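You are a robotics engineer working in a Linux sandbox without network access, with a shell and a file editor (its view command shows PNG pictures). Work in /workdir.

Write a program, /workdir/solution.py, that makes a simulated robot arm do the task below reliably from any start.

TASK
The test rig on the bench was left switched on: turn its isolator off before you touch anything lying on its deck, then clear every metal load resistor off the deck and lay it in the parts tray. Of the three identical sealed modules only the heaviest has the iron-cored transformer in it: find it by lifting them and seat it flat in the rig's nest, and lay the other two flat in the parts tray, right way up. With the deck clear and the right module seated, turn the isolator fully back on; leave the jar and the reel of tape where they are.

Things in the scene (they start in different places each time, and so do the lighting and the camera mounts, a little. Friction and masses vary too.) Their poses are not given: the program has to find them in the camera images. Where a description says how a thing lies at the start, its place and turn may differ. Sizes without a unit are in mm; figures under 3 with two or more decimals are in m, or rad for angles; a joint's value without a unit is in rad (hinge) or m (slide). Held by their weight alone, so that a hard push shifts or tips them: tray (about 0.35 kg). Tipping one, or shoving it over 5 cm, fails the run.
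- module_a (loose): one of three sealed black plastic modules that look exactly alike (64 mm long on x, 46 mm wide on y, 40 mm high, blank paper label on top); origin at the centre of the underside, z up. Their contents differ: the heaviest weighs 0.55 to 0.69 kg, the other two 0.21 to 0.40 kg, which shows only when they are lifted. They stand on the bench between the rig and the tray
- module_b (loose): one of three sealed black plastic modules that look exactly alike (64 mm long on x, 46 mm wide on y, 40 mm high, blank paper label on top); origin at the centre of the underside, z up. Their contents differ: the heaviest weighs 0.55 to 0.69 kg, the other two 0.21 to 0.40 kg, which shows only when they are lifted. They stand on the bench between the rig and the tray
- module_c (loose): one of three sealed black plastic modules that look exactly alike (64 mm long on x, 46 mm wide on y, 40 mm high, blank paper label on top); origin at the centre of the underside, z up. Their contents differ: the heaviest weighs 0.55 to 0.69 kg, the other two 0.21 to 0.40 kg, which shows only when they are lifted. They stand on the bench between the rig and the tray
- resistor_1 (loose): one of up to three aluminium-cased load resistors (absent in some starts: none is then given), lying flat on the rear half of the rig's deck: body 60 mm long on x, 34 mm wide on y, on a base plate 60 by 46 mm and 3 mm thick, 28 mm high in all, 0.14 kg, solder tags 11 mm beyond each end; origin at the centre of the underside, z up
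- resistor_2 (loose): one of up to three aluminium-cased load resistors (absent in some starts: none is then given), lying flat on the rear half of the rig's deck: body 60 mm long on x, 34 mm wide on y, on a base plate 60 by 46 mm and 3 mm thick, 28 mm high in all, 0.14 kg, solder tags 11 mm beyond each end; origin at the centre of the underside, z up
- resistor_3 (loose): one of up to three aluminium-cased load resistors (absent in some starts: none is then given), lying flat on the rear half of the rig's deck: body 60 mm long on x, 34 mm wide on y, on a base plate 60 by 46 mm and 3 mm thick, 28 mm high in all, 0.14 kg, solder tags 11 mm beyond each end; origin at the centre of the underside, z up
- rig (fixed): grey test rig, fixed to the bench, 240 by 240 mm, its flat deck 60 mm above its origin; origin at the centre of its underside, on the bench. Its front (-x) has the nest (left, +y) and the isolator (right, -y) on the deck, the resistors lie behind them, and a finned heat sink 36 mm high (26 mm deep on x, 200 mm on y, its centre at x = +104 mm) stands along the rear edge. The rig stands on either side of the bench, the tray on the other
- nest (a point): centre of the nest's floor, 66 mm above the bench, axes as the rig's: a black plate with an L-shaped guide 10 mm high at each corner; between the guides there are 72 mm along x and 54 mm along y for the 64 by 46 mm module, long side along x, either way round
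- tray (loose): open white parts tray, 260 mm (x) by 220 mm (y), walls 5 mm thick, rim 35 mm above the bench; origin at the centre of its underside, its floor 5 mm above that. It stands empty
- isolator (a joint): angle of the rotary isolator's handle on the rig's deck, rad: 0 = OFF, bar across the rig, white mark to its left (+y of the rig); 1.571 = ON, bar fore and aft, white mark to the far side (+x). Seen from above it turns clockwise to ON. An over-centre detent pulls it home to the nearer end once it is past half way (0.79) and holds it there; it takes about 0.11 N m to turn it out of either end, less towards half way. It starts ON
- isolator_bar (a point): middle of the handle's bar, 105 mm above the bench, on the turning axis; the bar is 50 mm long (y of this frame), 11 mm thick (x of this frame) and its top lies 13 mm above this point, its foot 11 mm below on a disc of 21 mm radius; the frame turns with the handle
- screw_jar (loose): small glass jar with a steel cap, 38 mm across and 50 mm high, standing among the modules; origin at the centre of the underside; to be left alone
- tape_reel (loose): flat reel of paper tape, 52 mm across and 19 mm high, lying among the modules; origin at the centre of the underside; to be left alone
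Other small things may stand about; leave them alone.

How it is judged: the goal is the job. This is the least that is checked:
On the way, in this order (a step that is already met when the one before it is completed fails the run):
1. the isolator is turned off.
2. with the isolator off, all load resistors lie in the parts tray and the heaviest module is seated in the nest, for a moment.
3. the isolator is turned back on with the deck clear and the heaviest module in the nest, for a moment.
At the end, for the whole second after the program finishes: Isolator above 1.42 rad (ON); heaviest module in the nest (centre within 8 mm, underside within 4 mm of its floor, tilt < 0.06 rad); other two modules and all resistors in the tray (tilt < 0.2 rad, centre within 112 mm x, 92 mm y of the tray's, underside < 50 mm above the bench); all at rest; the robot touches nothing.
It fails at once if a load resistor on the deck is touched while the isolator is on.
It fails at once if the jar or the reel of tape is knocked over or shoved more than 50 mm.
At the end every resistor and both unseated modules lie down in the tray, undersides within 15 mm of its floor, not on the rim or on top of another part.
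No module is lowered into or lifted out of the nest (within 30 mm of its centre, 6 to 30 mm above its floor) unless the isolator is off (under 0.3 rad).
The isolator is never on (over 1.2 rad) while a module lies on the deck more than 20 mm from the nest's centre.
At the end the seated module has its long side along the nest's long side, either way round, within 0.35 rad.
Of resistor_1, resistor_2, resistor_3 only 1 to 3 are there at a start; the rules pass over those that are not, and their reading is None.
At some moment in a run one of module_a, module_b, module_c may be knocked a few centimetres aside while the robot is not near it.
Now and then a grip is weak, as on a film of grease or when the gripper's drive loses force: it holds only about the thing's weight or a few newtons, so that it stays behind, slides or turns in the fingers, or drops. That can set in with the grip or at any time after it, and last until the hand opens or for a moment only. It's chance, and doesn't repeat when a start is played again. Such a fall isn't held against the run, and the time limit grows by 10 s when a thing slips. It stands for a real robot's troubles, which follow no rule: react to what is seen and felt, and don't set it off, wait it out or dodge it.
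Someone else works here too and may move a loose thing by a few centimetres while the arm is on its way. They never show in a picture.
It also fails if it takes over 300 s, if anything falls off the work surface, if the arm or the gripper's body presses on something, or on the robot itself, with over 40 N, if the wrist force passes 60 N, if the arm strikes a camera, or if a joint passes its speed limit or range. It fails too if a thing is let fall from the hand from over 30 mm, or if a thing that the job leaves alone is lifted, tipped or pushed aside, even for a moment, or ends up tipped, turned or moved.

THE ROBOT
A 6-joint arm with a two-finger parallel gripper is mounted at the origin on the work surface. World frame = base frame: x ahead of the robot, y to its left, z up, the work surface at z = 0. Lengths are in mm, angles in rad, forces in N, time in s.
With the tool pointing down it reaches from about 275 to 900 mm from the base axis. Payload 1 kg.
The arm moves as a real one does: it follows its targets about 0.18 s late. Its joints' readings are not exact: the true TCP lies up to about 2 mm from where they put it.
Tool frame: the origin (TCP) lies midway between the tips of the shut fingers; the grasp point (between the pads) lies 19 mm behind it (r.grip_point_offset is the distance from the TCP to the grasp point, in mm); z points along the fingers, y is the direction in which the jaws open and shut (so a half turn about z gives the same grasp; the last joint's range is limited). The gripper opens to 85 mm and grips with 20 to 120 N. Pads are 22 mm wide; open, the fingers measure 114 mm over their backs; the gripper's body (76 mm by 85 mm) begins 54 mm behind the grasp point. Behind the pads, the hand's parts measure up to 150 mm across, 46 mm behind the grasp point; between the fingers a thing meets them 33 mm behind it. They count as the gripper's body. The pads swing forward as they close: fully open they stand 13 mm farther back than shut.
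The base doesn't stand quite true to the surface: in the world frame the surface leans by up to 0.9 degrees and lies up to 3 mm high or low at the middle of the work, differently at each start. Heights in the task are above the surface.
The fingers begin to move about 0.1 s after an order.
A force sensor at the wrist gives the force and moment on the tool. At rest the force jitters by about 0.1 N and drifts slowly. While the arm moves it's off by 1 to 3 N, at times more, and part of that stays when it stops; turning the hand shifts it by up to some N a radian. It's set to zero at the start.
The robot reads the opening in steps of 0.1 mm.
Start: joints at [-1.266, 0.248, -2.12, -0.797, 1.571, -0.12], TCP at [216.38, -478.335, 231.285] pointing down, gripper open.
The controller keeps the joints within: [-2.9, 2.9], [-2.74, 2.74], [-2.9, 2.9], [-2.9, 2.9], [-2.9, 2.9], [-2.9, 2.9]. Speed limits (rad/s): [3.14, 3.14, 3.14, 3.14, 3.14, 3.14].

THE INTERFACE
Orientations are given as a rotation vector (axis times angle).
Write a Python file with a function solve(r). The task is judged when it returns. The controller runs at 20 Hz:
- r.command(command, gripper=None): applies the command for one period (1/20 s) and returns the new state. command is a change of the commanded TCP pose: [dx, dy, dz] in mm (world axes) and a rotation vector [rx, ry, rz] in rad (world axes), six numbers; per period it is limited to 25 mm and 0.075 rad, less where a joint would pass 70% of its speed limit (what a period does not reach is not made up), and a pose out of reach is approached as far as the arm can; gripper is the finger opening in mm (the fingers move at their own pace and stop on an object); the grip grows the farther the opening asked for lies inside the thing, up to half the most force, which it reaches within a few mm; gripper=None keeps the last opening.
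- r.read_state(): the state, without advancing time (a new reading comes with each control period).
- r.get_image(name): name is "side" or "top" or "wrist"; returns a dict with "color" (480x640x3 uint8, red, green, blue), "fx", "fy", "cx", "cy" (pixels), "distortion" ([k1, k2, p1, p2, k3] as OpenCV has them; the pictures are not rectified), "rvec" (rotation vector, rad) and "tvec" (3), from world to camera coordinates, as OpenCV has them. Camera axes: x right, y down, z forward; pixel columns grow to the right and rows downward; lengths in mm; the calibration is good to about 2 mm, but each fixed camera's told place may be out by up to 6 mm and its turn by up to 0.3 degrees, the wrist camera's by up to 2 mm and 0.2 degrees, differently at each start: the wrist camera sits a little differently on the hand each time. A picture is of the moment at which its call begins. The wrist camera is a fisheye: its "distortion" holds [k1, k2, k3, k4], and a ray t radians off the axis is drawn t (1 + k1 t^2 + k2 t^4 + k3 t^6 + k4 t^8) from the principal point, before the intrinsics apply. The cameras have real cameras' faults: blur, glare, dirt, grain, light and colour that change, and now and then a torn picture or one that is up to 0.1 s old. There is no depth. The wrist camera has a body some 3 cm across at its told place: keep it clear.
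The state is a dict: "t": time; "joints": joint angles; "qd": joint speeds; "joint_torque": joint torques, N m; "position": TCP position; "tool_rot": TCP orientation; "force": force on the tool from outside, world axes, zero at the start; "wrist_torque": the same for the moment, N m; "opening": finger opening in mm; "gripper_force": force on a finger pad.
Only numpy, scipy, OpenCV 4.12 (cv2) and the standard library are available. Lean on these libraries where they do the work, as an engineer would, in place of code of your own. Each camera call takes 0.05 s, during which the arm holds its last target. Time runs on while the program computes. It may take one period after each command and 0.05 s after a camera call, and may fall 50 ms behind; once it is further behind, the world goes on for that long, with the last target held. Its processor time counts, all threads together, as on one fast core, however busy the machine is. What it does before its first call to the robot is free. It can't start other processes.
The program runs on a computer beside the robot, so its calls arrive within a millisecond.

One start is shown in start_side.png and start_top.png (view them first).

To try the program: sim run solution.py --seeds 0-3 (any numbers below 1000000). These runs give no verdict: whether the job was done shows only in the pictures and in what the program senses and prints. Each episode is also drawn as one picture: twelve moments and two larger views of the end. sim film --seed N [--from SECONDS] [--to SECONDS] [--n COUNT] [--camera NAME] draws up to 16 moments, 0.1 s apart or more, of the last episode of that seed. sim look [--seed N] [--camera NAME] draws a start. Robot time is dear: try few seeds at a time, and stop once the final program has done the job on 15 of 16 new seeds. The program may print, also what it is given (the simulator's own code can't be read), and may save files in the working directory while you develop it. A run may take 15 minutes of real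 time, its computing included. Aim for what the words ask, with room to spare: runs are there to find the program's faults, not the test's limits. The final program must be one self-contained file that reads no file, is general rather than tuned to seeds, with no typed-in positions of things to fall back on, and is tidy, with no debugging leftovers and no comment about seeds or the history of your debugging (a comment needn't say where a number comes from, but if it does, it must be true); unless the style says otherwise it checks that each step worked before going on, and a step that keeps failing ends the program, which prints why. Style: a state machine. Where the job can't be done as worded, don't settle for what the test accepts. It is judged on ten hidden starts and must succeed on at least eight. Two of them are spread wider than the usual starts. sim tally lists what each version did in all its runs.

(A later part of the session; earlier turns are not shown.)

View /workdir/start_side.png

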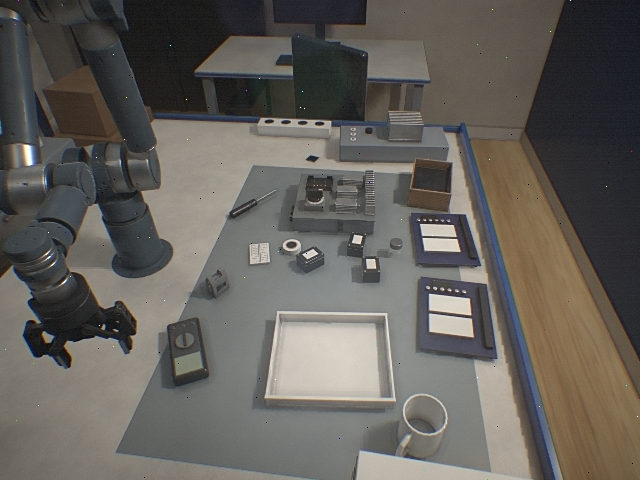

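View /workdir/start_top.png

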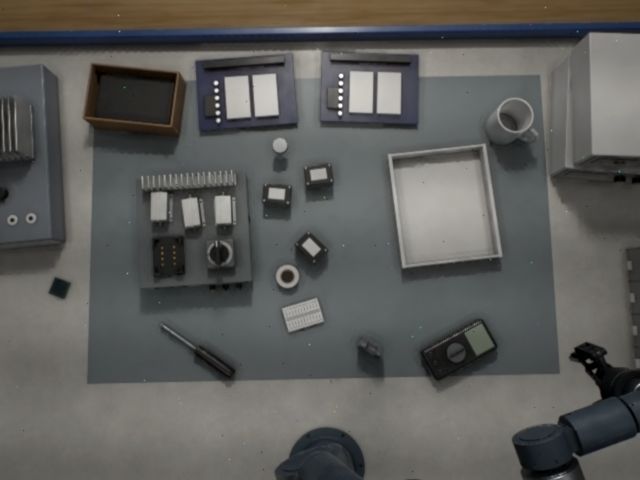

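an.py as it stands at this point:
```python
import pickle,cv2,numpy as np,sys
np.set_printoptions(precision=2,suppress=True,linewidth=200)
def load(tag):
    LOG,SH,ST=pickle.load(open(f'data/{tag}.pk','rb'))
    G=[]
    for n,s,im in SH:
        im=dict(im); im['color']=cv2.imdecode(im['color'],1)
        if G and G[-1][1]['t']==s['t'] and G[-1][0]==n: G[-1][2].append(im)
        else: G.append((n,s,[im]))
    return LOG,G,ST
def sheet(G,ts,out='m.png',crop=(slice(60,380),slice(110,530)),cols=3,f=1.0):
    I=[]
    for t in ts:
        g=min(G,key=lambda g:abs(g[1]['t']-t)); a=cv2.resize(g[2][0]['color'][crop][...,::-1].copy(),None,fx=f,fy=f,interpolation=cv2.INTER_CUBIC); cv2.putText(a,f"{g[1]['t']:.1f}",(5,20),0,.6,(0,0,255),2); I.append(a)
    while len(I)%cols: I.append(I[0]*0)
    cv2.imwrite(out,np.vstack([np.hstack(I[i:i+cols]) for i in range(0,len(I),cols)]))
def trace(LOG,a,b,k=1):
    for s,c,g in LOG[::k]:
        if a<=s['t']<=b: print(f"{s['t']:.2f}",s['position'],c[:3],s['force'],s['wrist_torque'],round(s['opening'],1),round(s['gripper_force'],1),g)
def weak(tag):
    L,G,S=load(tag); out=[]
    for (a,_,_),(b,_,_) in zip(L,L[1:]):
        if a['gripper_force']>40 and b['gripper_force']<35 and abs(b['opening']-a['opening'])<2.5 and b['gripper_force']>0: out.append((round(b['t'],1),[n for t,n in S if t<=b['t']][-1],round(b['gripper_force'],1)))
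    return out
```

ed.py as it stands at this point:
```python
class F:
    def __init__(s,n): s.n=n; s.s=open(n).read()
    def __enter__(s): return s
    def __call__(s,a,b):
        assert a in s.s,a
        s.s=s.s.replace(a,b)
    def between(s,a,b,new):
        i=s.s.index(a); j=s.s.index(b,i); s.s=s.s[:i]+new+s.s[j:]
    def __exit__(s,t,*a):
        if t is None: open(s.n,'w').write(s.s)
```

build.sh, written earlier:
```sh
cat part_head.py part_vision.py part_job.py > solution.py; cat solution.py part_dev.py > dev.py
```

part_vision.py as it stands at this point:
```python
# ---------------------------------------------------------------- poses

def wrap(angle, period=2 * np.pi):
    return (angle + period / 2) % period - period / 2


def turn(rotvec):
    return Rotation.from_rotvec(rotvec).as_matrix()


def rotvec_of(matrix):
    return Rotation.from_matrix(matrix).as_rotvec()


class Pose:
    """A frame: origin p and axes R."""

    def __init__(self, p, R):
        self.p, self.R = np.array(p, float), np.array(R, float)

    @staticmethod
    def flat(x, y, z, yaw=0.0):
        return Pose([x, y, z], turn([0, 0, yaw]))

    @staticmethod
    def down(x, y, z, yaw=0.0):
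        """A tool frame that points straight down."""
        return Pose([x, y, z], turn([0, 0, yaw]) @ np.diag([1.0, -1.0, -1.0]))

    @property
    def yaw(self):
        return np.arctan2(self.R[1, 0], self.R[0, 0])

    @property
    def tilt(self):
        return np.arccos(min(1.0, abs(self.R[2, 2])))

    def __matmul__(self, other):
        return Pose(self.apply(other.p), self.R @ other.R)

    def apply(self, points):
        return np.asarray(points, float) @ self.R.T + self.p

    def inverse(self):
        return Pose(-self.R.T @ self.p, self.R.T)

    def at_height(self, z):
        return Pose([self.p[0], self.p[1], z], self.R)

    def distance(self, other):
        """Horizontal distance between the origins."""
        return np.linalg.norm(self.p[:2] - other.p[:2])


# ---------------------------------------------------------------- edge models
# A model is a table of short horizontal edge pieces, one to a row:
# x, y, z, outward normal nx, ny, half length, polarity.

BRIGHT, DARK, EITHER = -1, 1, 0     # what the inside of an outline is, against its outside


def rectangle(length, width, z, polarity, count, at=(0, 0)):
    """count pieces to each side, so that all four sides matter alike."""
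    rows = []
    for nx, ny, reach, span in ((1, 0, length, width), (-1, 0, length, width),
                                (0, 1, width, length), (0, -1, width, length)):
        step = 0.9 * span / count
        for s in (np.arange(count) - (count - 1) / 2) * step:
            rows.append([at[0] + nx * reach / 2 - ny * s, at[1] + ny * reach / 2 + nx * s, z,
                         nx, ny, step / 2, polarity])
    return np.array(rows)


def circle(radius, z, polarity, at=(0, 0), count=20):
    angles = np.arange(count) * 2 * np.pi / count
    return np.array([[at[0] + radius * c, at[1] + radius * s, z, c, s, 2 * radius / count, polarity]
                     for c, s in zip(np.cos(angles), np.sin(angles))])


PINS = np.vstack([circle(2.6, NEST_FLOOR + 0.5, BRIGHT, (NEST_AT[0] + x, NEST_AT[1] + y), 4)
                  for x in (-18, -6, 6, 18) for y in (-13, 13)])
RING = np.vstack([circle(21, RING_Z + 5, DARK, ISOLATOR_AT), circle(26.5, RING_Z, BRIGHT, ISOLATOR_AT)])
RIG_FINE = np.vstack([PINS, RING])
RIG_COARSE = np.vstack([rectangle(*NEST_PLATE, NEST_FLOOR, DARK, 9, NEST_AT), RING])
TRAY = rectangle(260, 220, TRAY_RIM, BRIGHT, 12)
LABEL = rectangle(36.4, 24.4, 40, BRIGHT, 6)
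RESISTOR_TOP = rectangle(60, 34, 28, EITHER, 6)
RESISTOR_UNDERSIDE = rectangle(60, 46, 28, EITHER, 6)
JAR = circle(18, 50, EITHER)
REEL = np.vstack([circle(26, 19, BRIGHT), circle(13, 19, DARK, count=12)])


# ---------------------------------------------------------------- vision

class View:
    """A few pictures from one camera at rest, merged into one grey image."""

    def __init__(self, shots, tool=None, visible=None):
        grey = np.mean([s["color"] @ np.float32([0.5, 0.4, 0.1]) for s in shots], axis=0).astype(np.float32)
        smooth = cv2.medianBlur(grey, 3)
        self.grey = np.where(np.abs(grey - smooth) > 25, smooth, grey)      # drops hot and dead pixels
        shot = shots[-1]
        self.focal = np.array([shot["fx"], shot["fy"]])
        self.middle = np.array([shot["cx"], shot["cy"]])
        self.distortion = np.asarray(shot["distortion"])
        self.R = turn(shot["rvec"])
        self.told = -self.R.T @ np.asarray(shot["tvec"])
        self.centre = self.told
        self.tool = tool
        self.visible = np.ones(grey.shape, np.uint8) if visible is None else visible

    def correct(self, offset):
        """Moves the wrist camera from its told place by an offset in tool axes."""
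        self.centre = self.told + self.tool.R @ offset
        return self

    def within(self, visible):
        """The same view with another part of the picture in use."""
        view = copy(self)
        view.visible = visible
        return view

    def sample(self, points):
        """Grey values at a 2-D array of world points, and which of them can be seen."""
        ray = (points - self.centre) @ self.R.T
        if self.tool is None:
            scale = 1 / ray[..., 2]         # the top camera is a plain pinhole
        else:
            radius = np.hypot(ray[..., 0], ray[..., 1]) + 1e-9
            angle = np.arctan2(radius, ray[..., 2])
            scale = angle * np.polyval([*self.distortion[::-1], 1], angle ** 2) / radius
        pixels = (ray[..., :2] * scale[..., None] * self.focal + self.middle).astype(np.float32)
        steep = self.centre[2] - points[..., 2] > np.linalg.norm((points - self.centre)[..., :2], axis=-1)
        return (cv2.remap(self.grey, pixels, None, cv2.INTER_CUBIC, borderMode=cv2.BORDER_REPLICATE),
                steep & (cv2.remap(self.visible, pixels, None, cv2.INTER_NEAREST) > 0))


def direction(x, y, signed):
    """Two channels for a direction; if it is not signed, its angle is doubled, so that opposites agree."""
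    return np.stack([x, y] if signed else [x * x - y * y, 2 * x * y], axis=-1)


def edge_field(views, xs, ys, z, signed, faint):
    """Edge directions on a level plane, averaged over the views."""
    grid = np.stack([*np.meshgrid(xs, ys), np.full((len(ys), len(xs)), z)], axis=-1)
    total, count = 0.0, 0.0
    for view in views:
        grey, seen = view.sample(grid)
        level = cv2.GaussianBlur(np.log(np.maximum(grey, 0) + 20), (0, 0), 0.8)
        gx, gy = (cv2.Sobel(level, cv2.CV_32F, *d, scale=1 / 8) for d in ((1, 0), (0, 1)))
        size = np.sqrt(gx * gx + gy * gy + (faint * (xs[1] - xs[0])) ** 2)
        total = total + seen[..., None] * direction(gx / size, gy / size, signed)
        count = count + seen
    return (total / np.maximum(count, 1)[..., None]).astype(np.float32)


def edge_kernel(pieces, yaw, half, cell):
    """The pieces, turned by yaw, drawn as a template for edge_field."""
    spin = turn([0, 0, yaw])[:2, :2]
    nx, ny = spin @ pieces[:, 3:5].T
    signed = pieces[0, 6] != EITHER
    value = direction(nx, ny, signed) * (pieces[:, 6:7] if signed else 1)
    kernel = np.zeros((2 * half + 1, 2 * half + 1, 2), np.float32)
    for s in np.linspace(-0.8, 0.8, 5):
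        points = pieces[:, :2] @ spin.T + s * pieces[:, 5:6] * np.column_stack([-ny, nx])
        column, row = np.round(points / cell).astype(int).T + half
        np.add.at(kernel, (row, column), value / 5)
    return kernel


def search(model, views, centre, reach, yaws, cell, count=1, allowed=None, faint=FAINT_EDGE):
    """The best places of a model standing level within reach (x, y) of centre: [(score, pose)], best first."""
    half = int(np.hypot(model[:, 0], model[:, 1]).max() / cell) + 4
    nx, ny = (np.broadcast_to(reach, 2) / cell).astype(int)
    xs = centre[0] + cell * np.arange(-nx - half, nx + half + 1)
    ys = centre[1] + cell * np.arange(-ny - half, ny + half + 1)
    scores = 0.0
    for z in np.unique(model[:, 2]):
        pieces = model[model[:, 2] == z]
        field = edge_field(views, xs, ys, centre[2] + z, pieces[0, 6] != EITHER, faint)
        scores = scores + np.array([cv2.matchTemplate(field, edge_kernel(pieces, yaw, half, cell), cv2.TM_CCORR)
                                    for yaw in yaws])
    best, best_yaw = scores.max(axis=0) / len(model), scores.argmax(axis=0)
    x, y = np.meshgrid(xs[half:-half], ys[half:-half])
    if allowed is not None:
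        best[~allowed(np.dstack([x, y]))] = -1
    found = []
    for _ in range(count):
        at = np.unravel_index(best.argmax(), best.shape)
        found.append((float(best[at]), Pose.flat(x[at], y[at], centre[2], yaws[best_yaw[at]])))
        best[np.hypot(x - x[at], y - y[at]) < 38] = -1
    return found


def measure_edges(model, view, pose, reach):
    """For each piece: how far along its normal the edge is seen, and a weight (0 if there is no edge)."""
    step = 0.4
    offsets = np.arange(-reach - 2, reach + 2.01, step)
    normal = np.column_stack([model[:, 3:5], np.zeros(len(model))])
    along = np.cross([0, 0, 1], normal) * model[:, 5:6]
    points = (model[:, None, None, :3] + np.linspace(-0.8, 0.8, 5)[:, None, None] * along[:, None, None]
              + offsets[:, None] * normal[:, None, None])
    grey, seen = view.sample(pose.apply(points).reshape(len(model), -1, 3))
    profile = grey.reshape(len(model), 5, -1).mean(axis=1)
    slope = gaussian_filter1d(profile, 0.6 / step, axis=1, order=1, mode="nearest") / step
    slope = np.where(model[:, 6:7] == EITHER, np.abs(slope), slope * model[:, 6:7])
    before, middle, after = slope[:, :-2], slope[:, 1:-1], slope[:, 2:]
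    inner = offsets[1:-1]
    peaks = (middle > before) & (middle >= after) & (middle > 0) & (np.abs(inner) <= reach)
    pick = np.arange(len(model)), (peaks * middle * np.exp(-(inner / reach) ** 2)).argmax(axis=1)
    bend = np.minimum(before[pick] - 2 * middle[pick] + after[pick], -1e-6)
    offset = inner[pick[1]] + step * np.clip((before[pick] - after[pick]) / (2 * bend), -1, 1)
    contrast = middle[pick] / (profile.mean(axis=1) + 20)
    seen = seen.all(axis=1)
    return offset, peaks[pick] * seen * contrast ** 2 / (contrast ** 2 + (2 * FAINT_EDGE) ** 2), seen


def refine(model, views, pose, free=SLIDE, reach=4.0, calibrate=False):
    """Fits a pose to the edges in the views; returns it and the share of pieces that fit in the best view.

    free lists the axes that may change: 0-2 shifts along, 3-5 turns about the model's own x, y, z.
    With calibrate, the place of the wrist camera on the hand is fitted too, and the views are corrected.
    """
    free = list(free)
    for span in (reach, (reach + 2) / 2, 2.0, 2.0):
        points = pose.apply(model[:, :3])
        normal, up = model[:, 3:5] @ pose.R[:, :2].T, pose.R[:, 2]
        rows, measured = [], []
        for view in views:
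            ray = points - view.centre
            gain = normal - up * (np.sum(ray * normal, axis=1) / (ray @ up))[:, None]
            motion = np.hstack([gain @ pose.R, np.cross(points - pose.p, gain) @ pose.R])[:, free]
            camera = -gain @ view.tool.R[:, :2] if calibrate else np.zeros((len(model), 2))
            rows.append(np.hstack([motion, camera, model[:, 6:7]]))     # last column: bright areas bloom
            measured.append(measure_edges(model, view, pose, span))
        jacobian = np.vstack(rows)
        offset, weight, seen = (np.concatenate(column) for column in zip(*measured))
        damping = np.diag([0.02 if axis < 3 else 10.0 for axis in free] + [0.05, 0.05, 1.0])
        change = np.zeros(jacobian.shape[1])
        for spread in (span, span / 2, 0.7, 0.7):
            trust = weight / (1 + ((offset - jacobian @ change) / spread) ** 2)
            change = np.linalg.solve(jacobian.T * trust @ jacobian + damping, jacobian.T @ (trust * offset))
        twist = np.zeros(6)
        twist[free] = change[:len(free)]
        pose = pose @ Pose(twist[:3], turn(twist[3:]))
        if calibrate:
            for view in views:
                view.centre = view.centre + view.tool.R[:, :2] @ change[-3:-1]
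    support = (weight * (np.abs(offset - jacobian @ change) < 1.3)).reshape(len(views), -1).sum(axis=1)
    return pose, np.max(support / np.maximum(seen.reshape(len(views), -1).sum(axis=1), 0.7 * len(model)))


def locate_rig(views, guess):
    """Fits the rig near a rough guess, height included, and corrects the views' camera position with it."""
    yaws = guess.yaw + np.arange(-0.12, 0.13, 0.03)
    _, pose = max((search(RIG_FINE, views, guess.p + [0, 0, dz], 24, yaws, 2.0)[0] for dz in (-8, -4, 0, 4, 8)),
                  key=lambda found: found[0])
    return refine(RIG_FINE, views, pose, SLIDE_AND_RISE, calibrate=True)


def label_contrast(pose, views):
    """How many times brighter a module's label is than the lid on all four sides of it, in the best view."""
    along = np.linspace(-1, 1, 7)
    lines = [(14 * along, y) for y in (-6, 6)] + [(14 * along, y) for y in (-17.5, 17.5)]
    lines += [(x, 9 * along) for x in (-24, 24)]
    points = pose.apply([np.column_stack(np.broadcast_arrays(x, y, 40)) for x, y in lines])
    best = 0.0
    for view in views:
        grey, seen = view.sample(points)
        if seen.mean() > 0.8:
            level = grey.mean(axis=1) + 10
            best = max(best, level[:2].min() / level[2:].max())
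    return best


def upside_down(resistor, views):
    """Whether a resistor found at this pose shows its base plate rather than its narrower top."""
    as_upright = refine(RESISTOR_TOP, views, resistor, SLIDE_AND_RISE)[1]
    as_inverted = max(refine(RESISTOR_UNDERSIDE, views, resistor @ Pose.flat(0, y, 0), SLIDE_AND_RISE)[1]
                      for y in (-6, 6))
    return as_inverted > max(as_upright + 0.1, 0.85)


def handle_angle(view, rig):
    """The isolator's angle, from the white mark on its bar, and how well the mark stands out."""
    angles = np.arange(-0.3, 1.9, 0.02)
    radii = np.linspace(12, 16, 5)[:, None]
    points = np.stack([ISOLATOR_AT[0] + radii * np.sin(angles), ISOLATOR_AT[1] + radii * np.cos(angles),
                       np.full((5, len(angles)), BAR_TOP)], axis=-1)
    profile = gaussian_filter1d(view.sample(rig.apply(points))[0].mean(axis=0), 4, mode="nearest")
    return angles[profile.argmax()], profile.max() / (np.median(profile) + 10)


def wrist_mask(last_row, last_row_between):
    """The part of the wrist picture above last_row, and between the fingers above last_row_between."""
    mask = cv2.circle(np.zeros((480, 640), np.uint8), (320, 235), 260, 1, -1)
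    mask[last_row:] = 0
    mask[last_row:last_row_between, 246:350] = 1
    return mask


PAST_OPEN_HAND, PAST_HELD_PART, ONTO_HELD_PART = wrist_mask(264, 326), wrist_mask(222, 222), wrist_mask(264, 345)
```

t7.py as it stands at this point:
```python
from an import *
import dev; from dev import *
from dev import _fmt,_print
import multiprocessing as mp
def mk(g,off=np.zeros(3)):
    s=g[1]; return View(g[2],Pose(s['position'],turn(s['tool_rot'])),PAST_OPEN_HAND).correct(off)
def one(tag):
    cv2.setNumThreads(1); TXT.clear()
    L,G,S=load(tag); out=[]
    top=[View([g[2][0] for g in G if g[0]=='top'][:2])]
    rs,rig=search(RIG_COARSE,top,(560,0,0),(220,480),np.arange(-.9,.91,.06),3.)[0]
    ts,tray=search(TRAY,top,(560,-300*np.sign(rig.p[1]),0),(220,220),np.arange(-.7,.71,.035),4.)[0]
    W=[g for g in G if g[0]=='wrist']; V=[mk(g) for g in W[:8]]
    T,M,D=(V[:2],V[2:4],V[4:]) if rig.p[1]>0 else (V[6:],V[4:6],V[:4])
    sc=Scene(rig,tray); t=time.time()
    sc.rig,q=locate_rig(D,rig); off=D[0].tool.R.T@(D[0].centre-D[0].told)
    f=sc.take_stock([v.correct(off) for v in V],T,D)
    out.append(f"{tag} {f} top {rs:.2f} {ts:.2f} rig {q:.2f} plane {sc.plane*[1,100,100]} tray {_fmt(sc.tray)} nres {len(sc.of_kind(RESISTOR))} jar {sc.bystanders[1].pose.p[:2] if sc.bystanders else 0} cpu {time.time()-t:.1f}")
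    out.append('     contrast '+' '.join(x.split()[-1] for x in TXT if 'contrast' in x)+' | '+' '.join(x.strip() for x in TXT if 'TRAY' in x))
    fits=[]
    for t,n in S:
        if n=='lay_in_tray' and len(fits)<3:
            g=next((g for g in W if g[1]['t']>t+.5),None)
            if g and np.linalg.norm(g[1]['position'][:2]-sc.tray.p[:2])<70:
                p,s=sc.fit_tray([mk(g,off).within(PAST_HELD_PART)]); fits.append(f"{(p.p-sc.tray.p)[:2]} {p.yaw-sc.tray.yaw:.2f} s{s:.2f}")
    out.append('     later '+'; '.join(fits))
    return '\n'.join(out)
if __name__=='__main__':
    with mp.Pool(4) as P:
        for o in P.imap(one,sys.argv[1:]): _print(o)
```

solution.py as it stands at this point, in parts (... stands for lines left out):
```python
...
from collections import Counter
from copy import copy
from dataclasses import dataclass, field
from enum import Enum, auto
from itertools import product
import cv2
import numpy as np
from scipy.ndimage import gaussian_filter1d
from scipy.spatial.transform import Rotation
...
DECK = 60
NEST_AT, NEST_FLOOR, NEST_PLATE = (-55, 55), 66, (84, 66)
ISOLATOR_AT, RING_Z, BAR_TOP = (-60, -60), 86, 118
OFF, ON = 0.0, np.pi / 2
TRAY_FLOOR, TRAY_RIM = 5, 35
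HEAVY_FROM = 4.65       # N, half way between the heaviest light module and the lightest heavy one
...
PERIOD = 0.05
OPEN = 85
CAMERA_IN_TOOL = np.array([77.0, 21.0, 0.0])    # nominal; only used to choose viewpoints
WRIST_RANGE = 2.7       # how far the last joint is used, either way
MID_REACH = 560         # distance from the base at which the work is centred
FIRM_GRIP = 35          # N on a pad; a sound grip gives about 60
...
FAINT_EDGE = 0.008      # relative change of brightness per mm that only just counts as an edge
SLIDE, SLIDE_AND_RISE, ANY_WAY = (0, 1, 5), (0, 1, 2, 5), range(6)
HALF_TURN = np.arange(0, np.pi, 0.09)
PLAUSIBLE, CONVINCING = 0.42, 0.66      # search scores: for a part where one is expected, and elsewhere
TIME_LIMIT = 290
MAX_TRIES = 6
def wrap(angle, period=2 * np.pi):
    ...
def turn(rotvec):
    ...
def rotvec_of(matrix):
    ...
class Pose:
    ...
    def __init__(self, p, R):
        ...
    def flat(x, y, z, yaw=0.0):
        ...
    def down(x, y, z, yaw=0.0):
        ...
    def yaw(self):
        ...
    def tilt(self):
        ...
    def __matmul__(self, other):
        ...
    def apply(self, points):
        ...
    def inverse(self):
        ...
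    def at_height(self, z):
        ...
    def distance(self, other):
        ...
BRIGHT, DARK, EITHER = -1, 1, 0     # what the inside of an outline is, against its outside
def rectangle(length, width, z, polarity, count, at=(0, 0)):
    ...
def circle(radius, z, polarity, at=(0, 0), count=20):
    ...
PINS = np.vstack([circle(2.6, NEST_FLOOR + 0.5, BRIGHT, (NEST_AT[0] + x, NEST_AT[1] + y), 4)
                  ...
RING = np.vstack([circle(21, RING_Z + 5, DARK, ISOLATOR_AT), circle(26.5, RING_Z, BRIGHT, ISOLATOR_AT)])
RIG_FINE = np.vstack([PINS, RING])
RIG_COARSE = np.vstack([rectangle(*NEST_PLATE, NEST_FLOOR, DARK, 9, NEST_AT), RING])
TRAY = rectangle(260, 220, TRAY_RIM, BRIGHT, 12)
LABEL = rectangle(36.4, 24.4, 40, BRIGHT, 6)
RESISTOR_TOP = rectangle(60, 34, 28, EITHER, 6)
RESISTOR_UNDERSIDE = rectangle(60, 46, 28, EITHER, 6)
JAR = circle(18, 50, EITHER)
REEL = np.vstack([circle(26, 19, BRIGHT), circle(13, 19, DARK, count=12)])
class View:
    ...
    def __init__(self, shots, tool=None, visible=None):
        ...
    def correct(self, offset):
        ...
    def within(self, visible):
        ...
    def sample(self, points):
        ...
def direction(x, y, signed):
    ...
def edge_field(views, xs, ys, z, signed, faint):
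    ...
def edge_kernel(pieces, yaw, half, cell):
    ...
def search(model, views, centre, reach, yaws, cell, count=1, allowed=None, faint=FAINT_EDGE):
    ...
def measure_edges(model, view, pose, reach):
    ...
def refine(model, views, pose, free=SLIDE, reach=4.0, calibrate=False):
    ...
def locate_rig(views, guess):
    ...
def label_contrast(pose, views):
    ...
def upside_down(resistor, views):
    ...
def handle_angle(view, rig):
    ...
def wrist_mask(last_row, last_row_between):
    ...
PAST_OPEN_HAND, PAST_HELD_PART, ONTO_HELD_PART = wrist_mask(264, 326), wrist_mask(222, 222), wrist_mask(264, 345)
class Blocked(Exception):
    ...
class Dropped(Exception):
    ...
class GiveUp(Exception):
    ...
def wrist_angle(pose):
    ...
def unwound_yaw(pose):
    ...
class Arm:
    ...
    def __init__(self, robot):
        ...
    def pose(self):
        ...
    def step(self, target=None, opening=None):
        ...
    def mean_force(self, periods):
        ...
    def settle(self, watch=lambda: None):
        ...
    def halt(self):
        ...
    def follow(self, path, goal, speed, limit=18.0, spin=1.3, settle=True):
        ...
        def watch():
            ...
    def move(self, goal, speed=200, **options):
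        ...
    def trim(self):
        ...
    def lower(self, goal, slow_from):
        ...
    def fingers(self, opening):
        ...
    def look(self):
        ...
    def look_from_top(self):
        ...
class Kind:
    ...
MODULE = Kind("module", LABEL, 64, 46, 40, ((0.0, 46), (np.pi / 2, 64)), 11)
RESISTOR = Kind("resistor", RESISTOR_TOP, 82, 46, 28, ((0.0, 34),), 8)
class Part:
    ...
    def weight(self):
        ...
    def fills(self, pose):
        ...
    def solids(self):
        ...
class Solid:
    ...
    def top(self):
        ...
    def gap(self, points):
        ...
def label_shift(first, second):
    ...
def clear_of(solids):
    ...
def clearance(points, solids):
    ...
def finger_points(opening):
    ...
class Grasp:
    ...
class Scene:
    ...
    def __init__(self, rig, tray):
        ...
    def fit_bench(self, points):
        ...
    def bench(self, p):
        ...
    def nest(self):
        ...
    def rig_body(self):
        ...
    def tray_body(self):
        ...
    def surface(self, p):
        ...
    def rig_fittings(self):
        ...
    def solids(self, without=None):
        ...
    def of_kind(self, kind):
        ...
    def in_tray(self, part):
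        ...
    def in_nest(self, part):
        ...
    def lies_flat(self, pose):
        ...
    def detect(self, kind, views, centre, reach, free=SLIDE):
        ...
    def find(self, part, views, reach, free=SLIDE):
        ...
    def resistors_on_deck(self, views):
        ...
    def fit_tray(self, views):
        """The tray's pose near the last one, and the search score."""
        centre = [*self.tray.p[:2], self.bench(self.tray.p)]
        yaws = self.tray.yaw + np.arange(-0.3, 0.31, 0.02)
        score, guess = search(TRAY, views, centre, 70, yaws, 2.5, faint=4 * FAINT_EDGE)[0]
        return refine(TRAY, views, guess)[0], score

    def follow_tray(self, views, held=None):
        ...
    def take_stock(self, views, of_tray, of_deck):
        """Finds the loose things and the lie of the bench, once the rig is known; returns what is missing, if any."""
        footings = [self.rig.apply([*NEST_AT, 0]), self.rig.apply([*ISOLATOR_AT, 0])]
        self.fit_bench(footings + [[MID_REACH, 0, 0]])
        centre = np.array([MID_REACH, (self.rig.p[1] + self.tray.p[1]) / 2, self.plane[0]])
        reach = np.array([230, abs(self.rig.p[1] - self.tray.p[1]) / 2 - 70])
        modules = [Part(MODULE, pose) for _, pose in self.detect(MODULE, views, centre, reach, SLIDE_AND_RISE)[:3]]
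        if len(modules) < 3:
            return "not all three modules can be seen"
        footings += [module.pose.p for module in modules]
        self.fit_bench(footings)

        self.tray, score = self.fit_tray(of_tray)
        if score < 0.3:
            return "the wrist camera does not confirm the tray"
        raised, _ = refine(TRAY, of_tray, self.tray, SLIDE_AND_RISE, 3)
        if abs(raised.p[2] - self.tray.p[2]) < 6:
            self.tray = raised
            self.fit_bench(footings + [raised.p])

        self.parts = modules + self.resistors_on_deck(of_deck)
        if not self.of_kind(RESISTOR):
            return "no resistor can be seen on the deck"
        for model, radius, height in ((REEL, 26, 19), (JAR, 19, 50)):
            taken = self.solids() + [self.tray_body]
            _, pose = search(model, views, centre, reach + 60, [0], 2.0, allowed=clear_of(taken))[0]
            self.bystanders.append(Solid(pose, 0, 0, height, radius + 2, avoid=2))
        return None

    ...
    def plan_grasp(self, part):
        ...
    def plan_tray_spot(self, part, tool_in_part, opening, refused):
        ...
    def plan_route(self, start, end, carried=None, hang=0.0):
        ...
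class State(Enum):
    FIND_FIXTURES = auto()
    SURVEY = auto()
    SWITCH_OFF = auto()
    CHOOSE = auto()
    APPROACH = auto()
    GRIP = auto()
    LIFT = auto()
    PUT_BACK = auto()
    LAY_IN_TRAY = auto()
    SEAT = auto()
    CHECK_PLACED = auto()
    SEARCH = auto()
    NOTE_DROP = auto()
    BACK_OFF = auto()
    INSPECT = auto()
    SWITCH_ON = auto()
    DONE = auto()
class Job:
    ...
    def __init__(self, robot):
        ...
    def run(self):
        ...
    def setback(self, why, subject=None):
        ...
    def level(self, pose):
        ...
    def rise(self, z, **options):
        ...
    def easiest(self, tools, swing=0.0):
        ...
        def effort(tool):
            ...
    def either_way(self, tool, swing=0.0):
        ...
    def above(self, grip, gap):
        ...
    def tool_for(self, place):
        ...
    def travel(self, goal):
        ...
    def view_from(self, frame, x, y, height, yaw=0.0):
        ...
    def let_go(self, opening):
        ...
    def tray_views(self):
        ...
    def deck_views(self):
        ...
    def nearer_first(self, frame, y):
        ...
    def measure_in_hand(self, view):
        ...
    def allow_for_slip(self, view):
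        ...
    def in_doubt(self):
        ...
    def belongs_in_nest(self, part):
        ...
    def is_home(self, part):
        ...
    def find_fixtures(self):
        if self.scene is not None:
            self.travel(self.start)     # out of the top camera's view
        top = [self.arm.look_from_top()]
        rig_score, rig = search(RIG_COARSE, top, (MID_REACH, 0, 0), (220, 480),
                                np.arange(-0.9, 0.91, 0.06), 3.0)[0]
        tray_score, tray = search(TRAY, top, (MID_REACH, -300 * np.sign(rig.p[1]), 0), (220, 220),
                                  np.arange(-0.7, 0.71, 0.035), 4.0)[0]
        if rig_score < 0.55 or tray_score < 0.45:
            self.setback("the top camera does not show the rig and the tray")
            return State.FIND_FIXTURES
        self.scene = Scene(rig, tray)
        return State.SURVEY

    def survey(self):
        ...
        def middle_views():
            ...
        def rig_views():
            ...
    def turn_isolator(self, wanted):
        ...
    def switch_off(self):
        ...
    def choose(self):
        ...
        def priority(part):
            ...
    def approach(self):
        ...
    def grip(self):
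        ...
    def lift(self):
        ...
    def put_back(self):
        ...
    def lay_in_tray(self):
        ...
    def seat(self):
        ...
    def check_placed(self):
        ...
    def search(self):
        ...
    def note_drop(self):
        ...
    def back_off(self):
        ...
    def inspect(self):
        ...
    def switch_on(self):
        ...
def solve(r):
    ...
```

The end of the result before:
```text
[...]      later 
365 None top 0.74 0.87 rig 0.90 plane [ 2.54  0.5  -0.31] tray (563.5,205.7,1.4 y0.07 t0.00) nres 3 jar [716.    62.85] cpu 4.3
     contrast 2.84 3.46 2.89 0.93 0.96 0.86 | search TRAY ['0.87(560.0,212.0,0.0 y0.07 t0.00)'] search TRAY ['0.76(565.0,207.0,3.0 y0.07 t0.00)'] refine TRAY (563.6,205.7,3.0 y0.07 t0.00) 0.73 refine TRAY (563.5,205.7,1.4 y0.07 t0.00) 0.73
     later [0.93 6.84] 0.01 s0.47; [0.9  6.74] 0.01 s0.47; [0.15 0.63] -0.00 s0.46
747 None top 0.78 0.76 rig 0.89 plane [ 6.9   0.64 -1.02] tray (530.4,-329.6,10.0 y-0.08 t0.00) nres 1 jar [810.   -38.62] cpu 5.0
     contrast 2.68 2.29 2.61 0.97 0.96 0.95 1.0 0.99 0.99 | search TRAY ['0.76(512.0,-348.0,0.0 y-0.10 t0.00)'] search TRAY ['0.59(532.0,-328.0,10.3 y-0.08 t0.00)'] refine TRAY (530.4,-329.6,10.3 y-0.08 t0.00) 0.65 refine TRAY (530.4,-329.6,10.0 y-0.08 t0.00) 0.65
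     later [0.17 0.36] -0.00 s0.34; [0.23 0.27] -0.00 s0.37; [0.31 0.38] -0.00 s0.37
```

```bash
cd /workdir; cat > t8.py <<'E'
from an import *
from solution import *
from t7 import mk
I=[]
for tag,p,k,off in ((334,(555.7,-293.9,-2.5,-.13),0,(2,0,0)),(3634,(578.1,245,.6,-.02),6,(1.2,2.2,0)),(2913,(479.9,-423.7,-5.6,-.04),0,(.5,2.5,0))):
    L,G,S=load(tag); W=[g for g in G if g[0]=='wrist']; t=[t for t,n in S if n=='lay_in_tray'][0]; g=next(g for g in W if g[1]['t']>t+.5)
    row=[]
    for v in (mk(W[k],np.array(off)),mk(W[k+1],np.array(off)),mk(g,np.array(off))):
        P=Pose.flat(*p); res=.7; U,V=np.meshgrid(np.arange(-160,160,res),np.arange(150,-150,-res))
        a=cv2.cvtColor(np.clip(v.sample(P.apply(np.dstack([U,V,U*0+35])))[0],0,255).astype(np.uint8),8)
        for x,y in TRAY[::2,:2]: cv2.circle(a,(int((x+160)/res),int((150-y)/res)),1,(0,0,255),-1)
        row.append(a)
    I.append(np.hstack(row))
cv2.imwrite('m.png',np.vstack(I))
E
python3 t8.py
```

View /workdir/m.png

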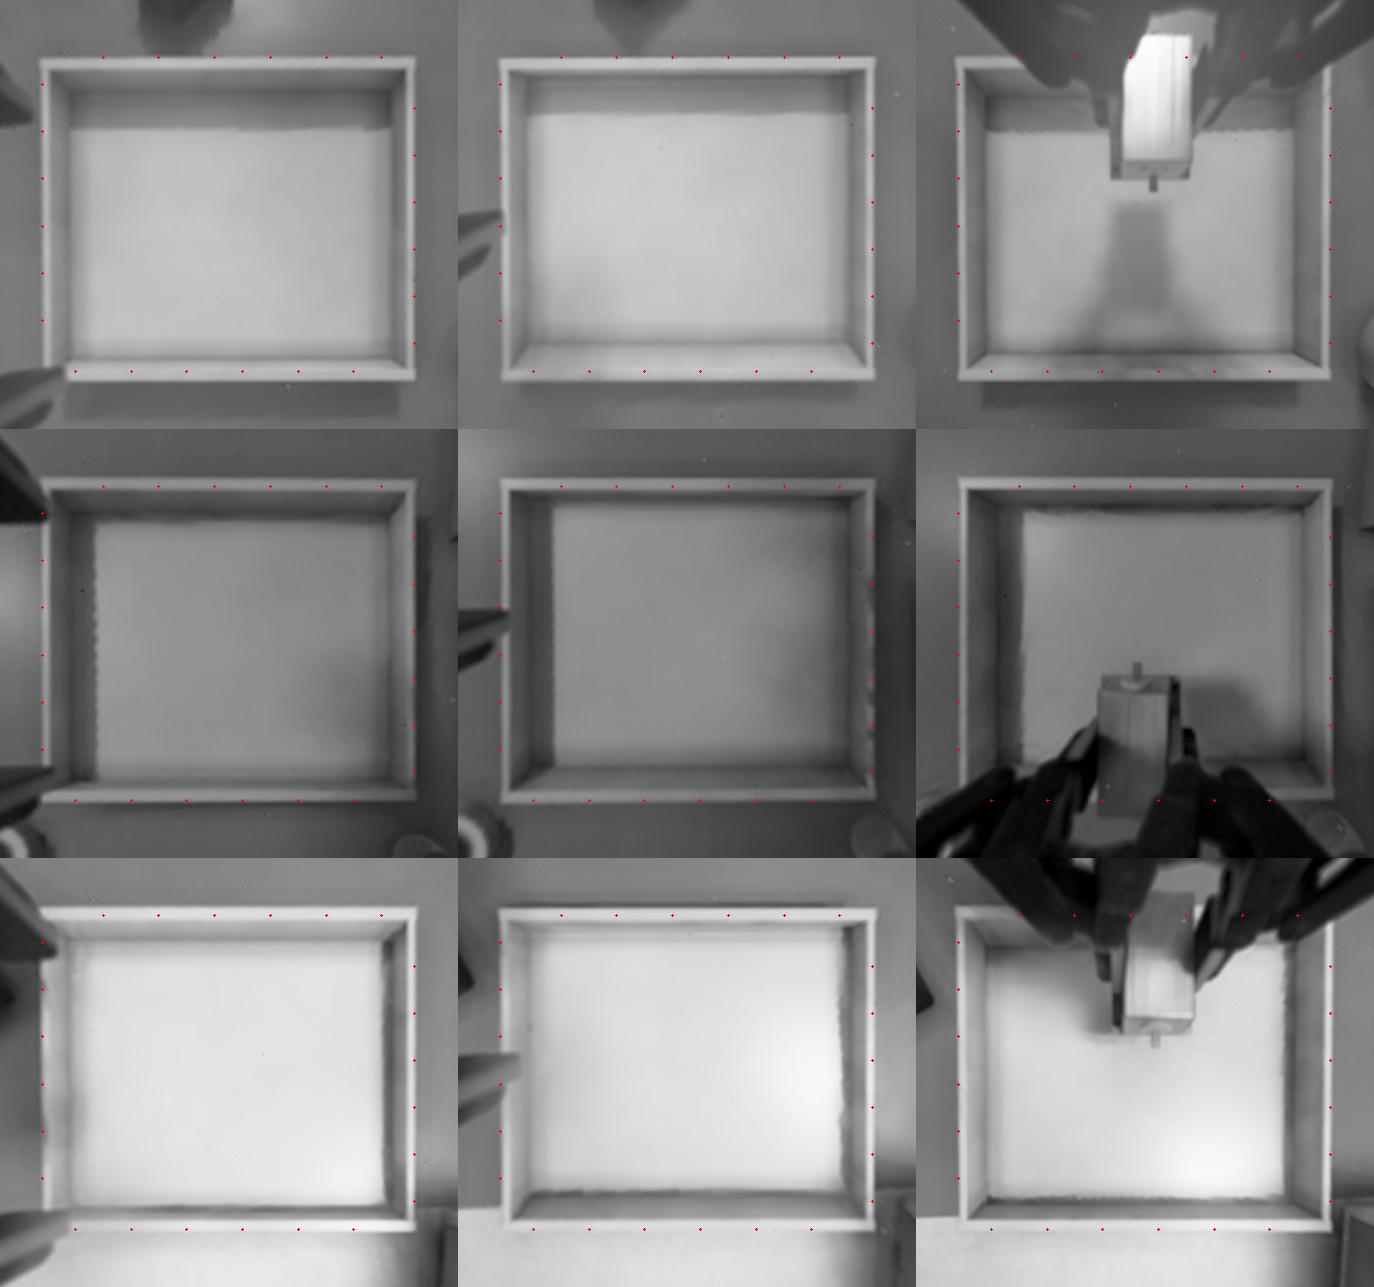

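```bash
cd /workdir; python3 - <<'E'
from ed import F
with F('part_vision.py') as r:
    r("TRAY = rectangle(260, 220, TRAY_RIM, BRIGHT, 12)\n","TRAY_OUTLINE = rectangle(263, 225, TRAY_RIM, BRIGHT, 12)      # the rim as it measures in the pictures\nTRAY = np.vstack([TRAY_OUTLINE, rectangle(251, 213, TRAY_RIM, DARK, 8)])\n")
    r("def locate_rig(",'''def clutter(view, pose):
    """The share of a tray's floor, were it at this pose, that shows clear edges; an empty tray has next to none."""
    span = np.arange(-70, 71, 3.0)
    field = edge_field([view], pose.p[0] + span, pose.p[1] + span, pose.p[2], True, 3 * FAINT_EDGE)
    return np.mean(np.linalg.norm(field, axis=-1) > 0.6)


def locate_rig(''')
with F('part_job.py') as r:
    r.between("        tray_score, tray = search(","        if rig_score",'''        trays = search(TRAY_OUTLINE, top, (MID_REACH, -320 * np.sign(rig.p[1]), 0), (220, 200),
                       np.arange(-0.7, 0.71, 0.035), 4.0, 8, faint=2 * FAINT_EDGE)
        tray_score, tray = max(trays, key=lambda found: found[0] - 3 * clutter(top[0], found[1]))
''')
    r("tray_score < 0.45","tray_score < 0.3")
    r("2.5, faint=4 * FAINT_EDGE","2.0, faint=3 * FAINT_EDGE")
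    r("if score < 0.3:","if score < 0.25:")
with F('t7.py') as r:
    r("ts,tray=search(TRAY,top,(560,-300*np.sign(rig.p[1]),0),(220,220),np.arange(-.7,.71,.035),4.)[0]","tr=search(TRAY_OUTLINE,top,(560,-320*np.sign(rig.p[1]),0),(220,200),np.arange(-.7,.71,.035),4.,8,faint=2*FAINT_EDGE); tr.sort(key=lambda f:3*clutter(top[0],f[1])-f[0]); ts,tray=tr[0]; out.append('TOP '+' '.join(f'{a:.2f}-{clutter(top[0],b):.2f}@{b.p[:2]}' for a,b in tr[:4])); TXT.clear()")
    r("    fits=[]","    e=np.mean([measure_edges(TRAY,v,sc.tray,3)[0] for v in T],0); out.append('     res '+str(np.median(e[:48].reshape(4,-1),1))+str(np.median(e[48:].reshape(4,-1),1)))\n    fits=[]")
    r("""'     contrast '+' '.join(x.split()[-1] for x in TXT if 'contrast' in x)+' | '+""","'     '+")
E
sh build.sh; OMP_NUM_THREADS=1 python3 t7.py 334 1465 3634 2588 2527 956 3233 2913 2157 213 2082 482 365 747
```

```text
TOP 0.95-0.01@[ 544. -284.] 0.50-0.01@[ 540. -324.] 0.45-0.00@[ 504. -280.] 0.44-0.01@[ 584. -288.]
334 None top 0.78 0.95 rig 0.87 plane [ 0.77 -0.21  0.98] tray (554.8,-297.1,-3.1 y-0.13 t0.00) nres 2 jar [664.    92.67] cpu 4.6
     search TRAY ['0.63(556.0,-296.0,-0.6 y-0.12 t0.00)'] refine TRAY (553.5,-296.6,-0.6 y-0.13 t0.00) 0.64 refine TRAY (554.8,-297.1,-3.1 y-0.13 t0.00) 0.71
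     res [-0.68 -1.64  1.19  0.72][ 0.24 -0.85 -0.78 -2.83]
     later [0.   0.79] 0.00 s0.40; [-0.05  0.99] 0.00 s0.39; [-0.09  0.8 ] 0.00 s0.41
TOP 0.90-0.00@[ 540. -336.] 0.44-0.00@[ 500. -336.] 0.41-0.00@[ 580. -332.] 0.40-0.00@[ 540. -376.]
1465 None top 0.85 0.90 rig 0.90 plane [ 4.72 -0.05  0.96] tray (535.3,-338.8,0.6 y0.07 t0.00) nres 2 jar [686.   133.91] cpu 5.4
     search TRAY ['0.65(536.0,-338.0,2.5 y0.07 t0.00)'] refine TRAY (534.4,-338.1,2.5 y0.08 t0.00) 0.63 refine TRAY (535.3,-338.8,0.6 y0.07 t0.00) 0.78
     res [ 0.33 -0.32 -0.14  0.99][-0.7  -1.73 -0.88 -3.08]
     later [ 0.03 -0.88] 0.00 s0.39; [0.4  2.84] 0.00 s0.45; [0.36 2.72] 0.00 s0.43
TOP 0.93-0.00@[572. 260.] 0.60-0.00@[648. 468.] 0.58-0.00@[620. 256.] 0.46-0.00@[572. 220.]
3634 None top 0.82 0.93 rig 0.82 plane [ 0.94 -0.29 -0.45] tray (577.7,247.7,-0.7 y-0.02 t0.00) nres 3 jar [716.    76.03] cpu 4.8
     search TRAY ['0.80(578.0,248.0,1.0 y-0.01 t0.00)'] refine TRAY (576.9,247.7,1.0 y-0.02 t0.00) 0.78 refine TRAY (577.7,247.7,-0.7 y-0.02 t0.00) 0.86
     res [ 0.07 -1.21  1.23  1.24][ 0.04 -0.34 -1.04 -0.86]
     later [0.55 1.13] -0.00 s0.47; [0.55 1.12] -0.00 s0.48; [0.48 0.96] -0.00 s0.48
TOP 0.88-0.00@[436. 372.] 0.50-0.00@[396. 376.] 0.40-0.00@[476. 368.] 0.46-0.05@[432. 332.]
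2588 None top 0.80 0.88 rig 0.89 plane [0.21 1.76 0.09] tray (422.5,397.5,-2.0 y-0.09 t0.00) nres 2 jar [660.   135.84] cpu 5.8
     search TRAY ['0.75(424.0,398.0,-0.0 y-0.08 t0.00)'] refine TRAY (422.8,396.5,-0.0 y-0.09 t0.00) 0.68 refine TRAY (422.5,397.5,-2.0 y-0.09 t0.00) 0.74
     res [-0.56 -0.16  1.06  1.72][ 0.38 -0.48 -0.93 -0.57]
     later [1.57 0.43] 0.00 s0.47; [1.57 0.42] 0.00 s0.47; [1.52 0.39] 0.00 s0.47
TOP 0.91-0.00@[ 488. -308.] 0.41-0.00@[ 528. -312.] 0.44-0.02@[ 492. -268.] 0.48-0.07@[ 448. -304.]
2527 None top 0.86 0.91 rig 0.90 plane [ 2.17 -0.08 -0.09] tray (492.8,-307.4,2.2 y-0.09 t0.00) nres 3 jar [720.    86.13] cpu 5.6
     search TRAY ['0.81(492.0,-308.0,3.5 y-0.08 t0.00)'] refine TRAY (492.3,-307.6,3.5 y-0.09 t0.00) 0.74 refine TRAY (492.8,-307.4,2.2 y-0.09 t0.00) 0.74
     res [ 0.01 -0.55  1.21  1.41][ 0.03 -0.06 -1.07 -1.01]
     later [-1.   -1.19] 0.00 s0.46; [-1.   -1.14] 0.00 s0.46; [-1.04 -1.12] 0.00 s0.47
TOP 0.92-0.00@[ 500. -312.] 0.44-0.02@[ 500. -272.] 0.45-0.08@[ 448. -312.] 0.38-0.06@[ 496. -520.]
956 None top 0.84 0.92 rig 0.91 plane [1.52 0.02 0.02] tray (508.7,-296.3,0.8 y-0.03 t0.00) nres 2 jar [684.   129.94] cpu 5.4
     search TRAY ['0.75(508.0,-298.0,2.8 y-0.03 t0.00)'] refine TRAY (507.6,-296.3,2.8 y-0.03 t0.00) 0.65 refine TRAY (508.7,-296.3,0.8 y-0.03 t0.00) 0.83
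     res [-0.17 -1.06  0.96  1.3 ][-0.03 -0.37 -2.18 -0.85]
     later [-0.81  0.12] 0.00 s0.45; [-0.78  0.12] 0.00 s0.45; [-0.64  0.14] 0.00 s0.46
TOP 0.52-0.00@[488. 344.] 0.30-0.00@[448. 340.] 0.40-0.04@[656. 448.] 0.28-0.00@[528. 348.]
3233 None top 0.77 0.52 rig 0.83 plane [ 0.95 -0.26 -0.68] tray (462.0,330.5,-1.0 y0.13 t0.00) nres 2 jar [694.    72.47] cpu 5.5
     search TRAY ['0.80(462.0,332.0,-1.3 y0.13 t0.00)'] refine TRAY (462.0,330.5,-1.3 y0.13 t0.00) 0.79 refine TRAY (462.0,330.5,-1.0 y0.13 t0.00) 0.76
     res [-0.49 -0.76  1.02  0.97][ 0.52 -0.33 -0.72 -1.45]
     later [0.24 1.37] -0.00 s0.49; [0.24 1.42] -0.00 s0.49; [0.21 1.85] -0.00 s0.49
TOP 0.62-0.00@[ 480. -416.] 0.37-0.00@[ 620. -180.] 0.35-0.00@[ 624. -124.] 0.28-0.00@[ 440. -416.]
2913 None top 0.81 0.62 rig 0.89 plane [-0.22  0.49  1.47] tray (480.0,-421.4,-7.5 y-0.04 t0.00) nres 1 jar [684.   209.34] cpu 6.0
     search TRAY ['0.70(480.0,-422.0,-5.1 y-0.03 t0.00)'] refine TRAY (479.3,-420.6,-5.1 y-0.04 t0.00) 0.64 refine TRAY (480.0,-421.4,-7.5 y-0.04 t0.00) 0.70
     res [-0.01 -0.16  1.78  0.98][ 0.36 -1.15 -1.33 -0.65]
     later [0.31 0.13] 0.00 s0.41; [0.35 0.23] 0.00 s0.41; [0.31 0.3 ] 0.00 s0.41
TOP 0.86-0.00@[564. 348.] 0.55-0.02@[636. 340.] 0.39-0.01@[524. 356.] 0.41-0.04@[560. 308.]
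2157 None top 0.87 0.86 rig 0.90 plane [-0.66 -0.02  1.04] tray (566.5,347.6,2.8 y-0.13 t0.00) nres 1 jar [670.   134.67] cpu 5.8
     search TRAY ['0.82(566.0,348.0,3.3 y-0.12 t0.00)'] refine TRAY (566.5,347.6,3.3 y-0.13 t0.00) 0.82 refine TRAY (566.5,347.6,2.8 y-0.13 t0.00) 0.82
     res [-0.28 -1.12  1.2   1.06][ 0.16 -0.28 -0.9  -1.88]
     later [-0.13 -1.4 ] 0.00 s0.46; [0.87 1.6 ] 0.01 s0.49; [ 0.12 -1.27] 0.00 s0.45
TOP 0.92-0.00@[ 516. -316.] 0.44-0.00@[ 556. -316.] 0.44-0.02@[ 520. -276.] 0.38-0.04@[ 512. -360.]
213 None top 0.81 0.92 rig 0.83 plane [ 4.61 -0.45  0.45] tray (516.7,-314.0,2.9 y-0.04 t0.00) nres 2 jar [698.    95.76] cpu 5.5
     search TRAY ['0.73(516.0,-314.0,5.2 y-0.03 t0.00)'] refine TRAY (515.6,-314.1,5.2 y-0.04 t0.00) 0.66 refine TRAY (516.7,-314.0,2.9 y-0.04 t0.00) 0.84
     res [ 0.   -0.78  1.22  1.36][ 0.03 -0.36 -0.97 -1.02]
     later 
TOP 0.66-0.00@[436. 424.] 0.44-0.04@[440. 384.] 0.37-0.04@[432. 464.] 0.43-0.15@[688. 472.]
2082 None top 0.78 0.66 rig 0.90 plane [4.22 1.55 0.92] tray (438.3,421.5,5.9 y0.11 t0.00) nres 1 jar [696.   108.63] cpu 6.1
     search TRAY ['0.69(438.0,422.0,8.2 y0.11 t0.00)'] refine TRAY (437.3,421.5,8.2 y0.10 t0.00) 0.62 refine TRAY (438.3,421.5,5.9 y0.11 t0.00) 0.85
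     res [-0.53 -0.14  1.3   0.96][ 0.55 -1.09 -0.55 -1.1 ]
     later [1.78 0.93] 0.01 s0.36; [1.63 0.97] 0.01 s0.36; [1.4  1.05] 0.01 s0.38
TOP 0.94-0.00@[ 492. -372.] 0.47-0.00@[ 452. -376.] 0.44-0.00@[ 532. -368.] 0.38-0.01@[ 496. -420.]
482 None top 0.86 0.94 rig 0.93 plane [ 1.32 -1.39  0.62] tray (492.8,-374.3,-1.1 y0.11 t0.00) nres 1 jar [664.   94.5] cpu 6.3
     search TRAY ['0.63(494.0,-374.0,2.0 y0.11 t0.00)'] refine TRAY (491.6,-374.4,2.0 y0.11 t0.00) 0.60 refine TRAY (492.8,-374.3,-1.1 y0.11 t0.00) 0.79
     res [ 0.07 -1.36  1.4   1.14][-0.13 -0.84 -1.05 -1.72]
     later 
TOP 0.93-0.00@[560. 212.] 0.48-0.00@[604. 460.] 0.47-0.00@[520. 212.] 0.42-0.00@[556. 252.]
365 None top 0.74 0.93 rig 0.90 plane [ 2.34  0.54 -0.41] tray (562.7,208.7,0.8 y0.07 t0.00) nres 3 jar [716.    62.85] cpu 5.0
     search TRAY ['0.64(564.0,208.0,3.0 y0.07 t0.00)'] refine TRAY (561.7,208.6,3.0 y0.07 t0.00) 0.65 refine TRAY (562.7,208.7,0.8 y0.07 t0.00) 0.71
     res [-0.45 -1.79  0.71  1.05][ 0.41 -3.11 -2.31 -0.91]
     later [ 2.41 -0.57] 0.00 s0.41; [ 2.44 -0.6 ] 0.00 s0.41; [1.19 0.89] -0.00 s0.46
TOP 0.84-0.00@[ 508. -348.] 0.49-0.00@[ 548. -352.] 0.45-0.00@[ 468. -344.] 0.38-0.00@[ 628. -120.]
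747 None top 0.78 0.84 rig 0.89 plane [ 6.38  1.03 -0.63] tray (530.5,-325.6,7.4 y-0.08 t0.00) nres 1 jar [810.   -38.62] cpu 6.2
     search TRAY ['0.54(532.0,-326.0,10.3 y-0.08 t0.00)'] refine TRAY (528.7,-326.5,10.3 y-0.08 t0.00) 0.57 refine TRAY (530.5,-325.6,7.4 y-0.08 t0.00) 0.71
     res [ 0.21 -0.31  0.98  0.04][-0.8  -1.47 -3.2  -0.9 ]
     later [ 1.19 -1.64] -0.01 s0.35; [ 0.86 -2.03] -0.01 s0.37; [ 1.01 -1.96] -0.01 s0.36
```

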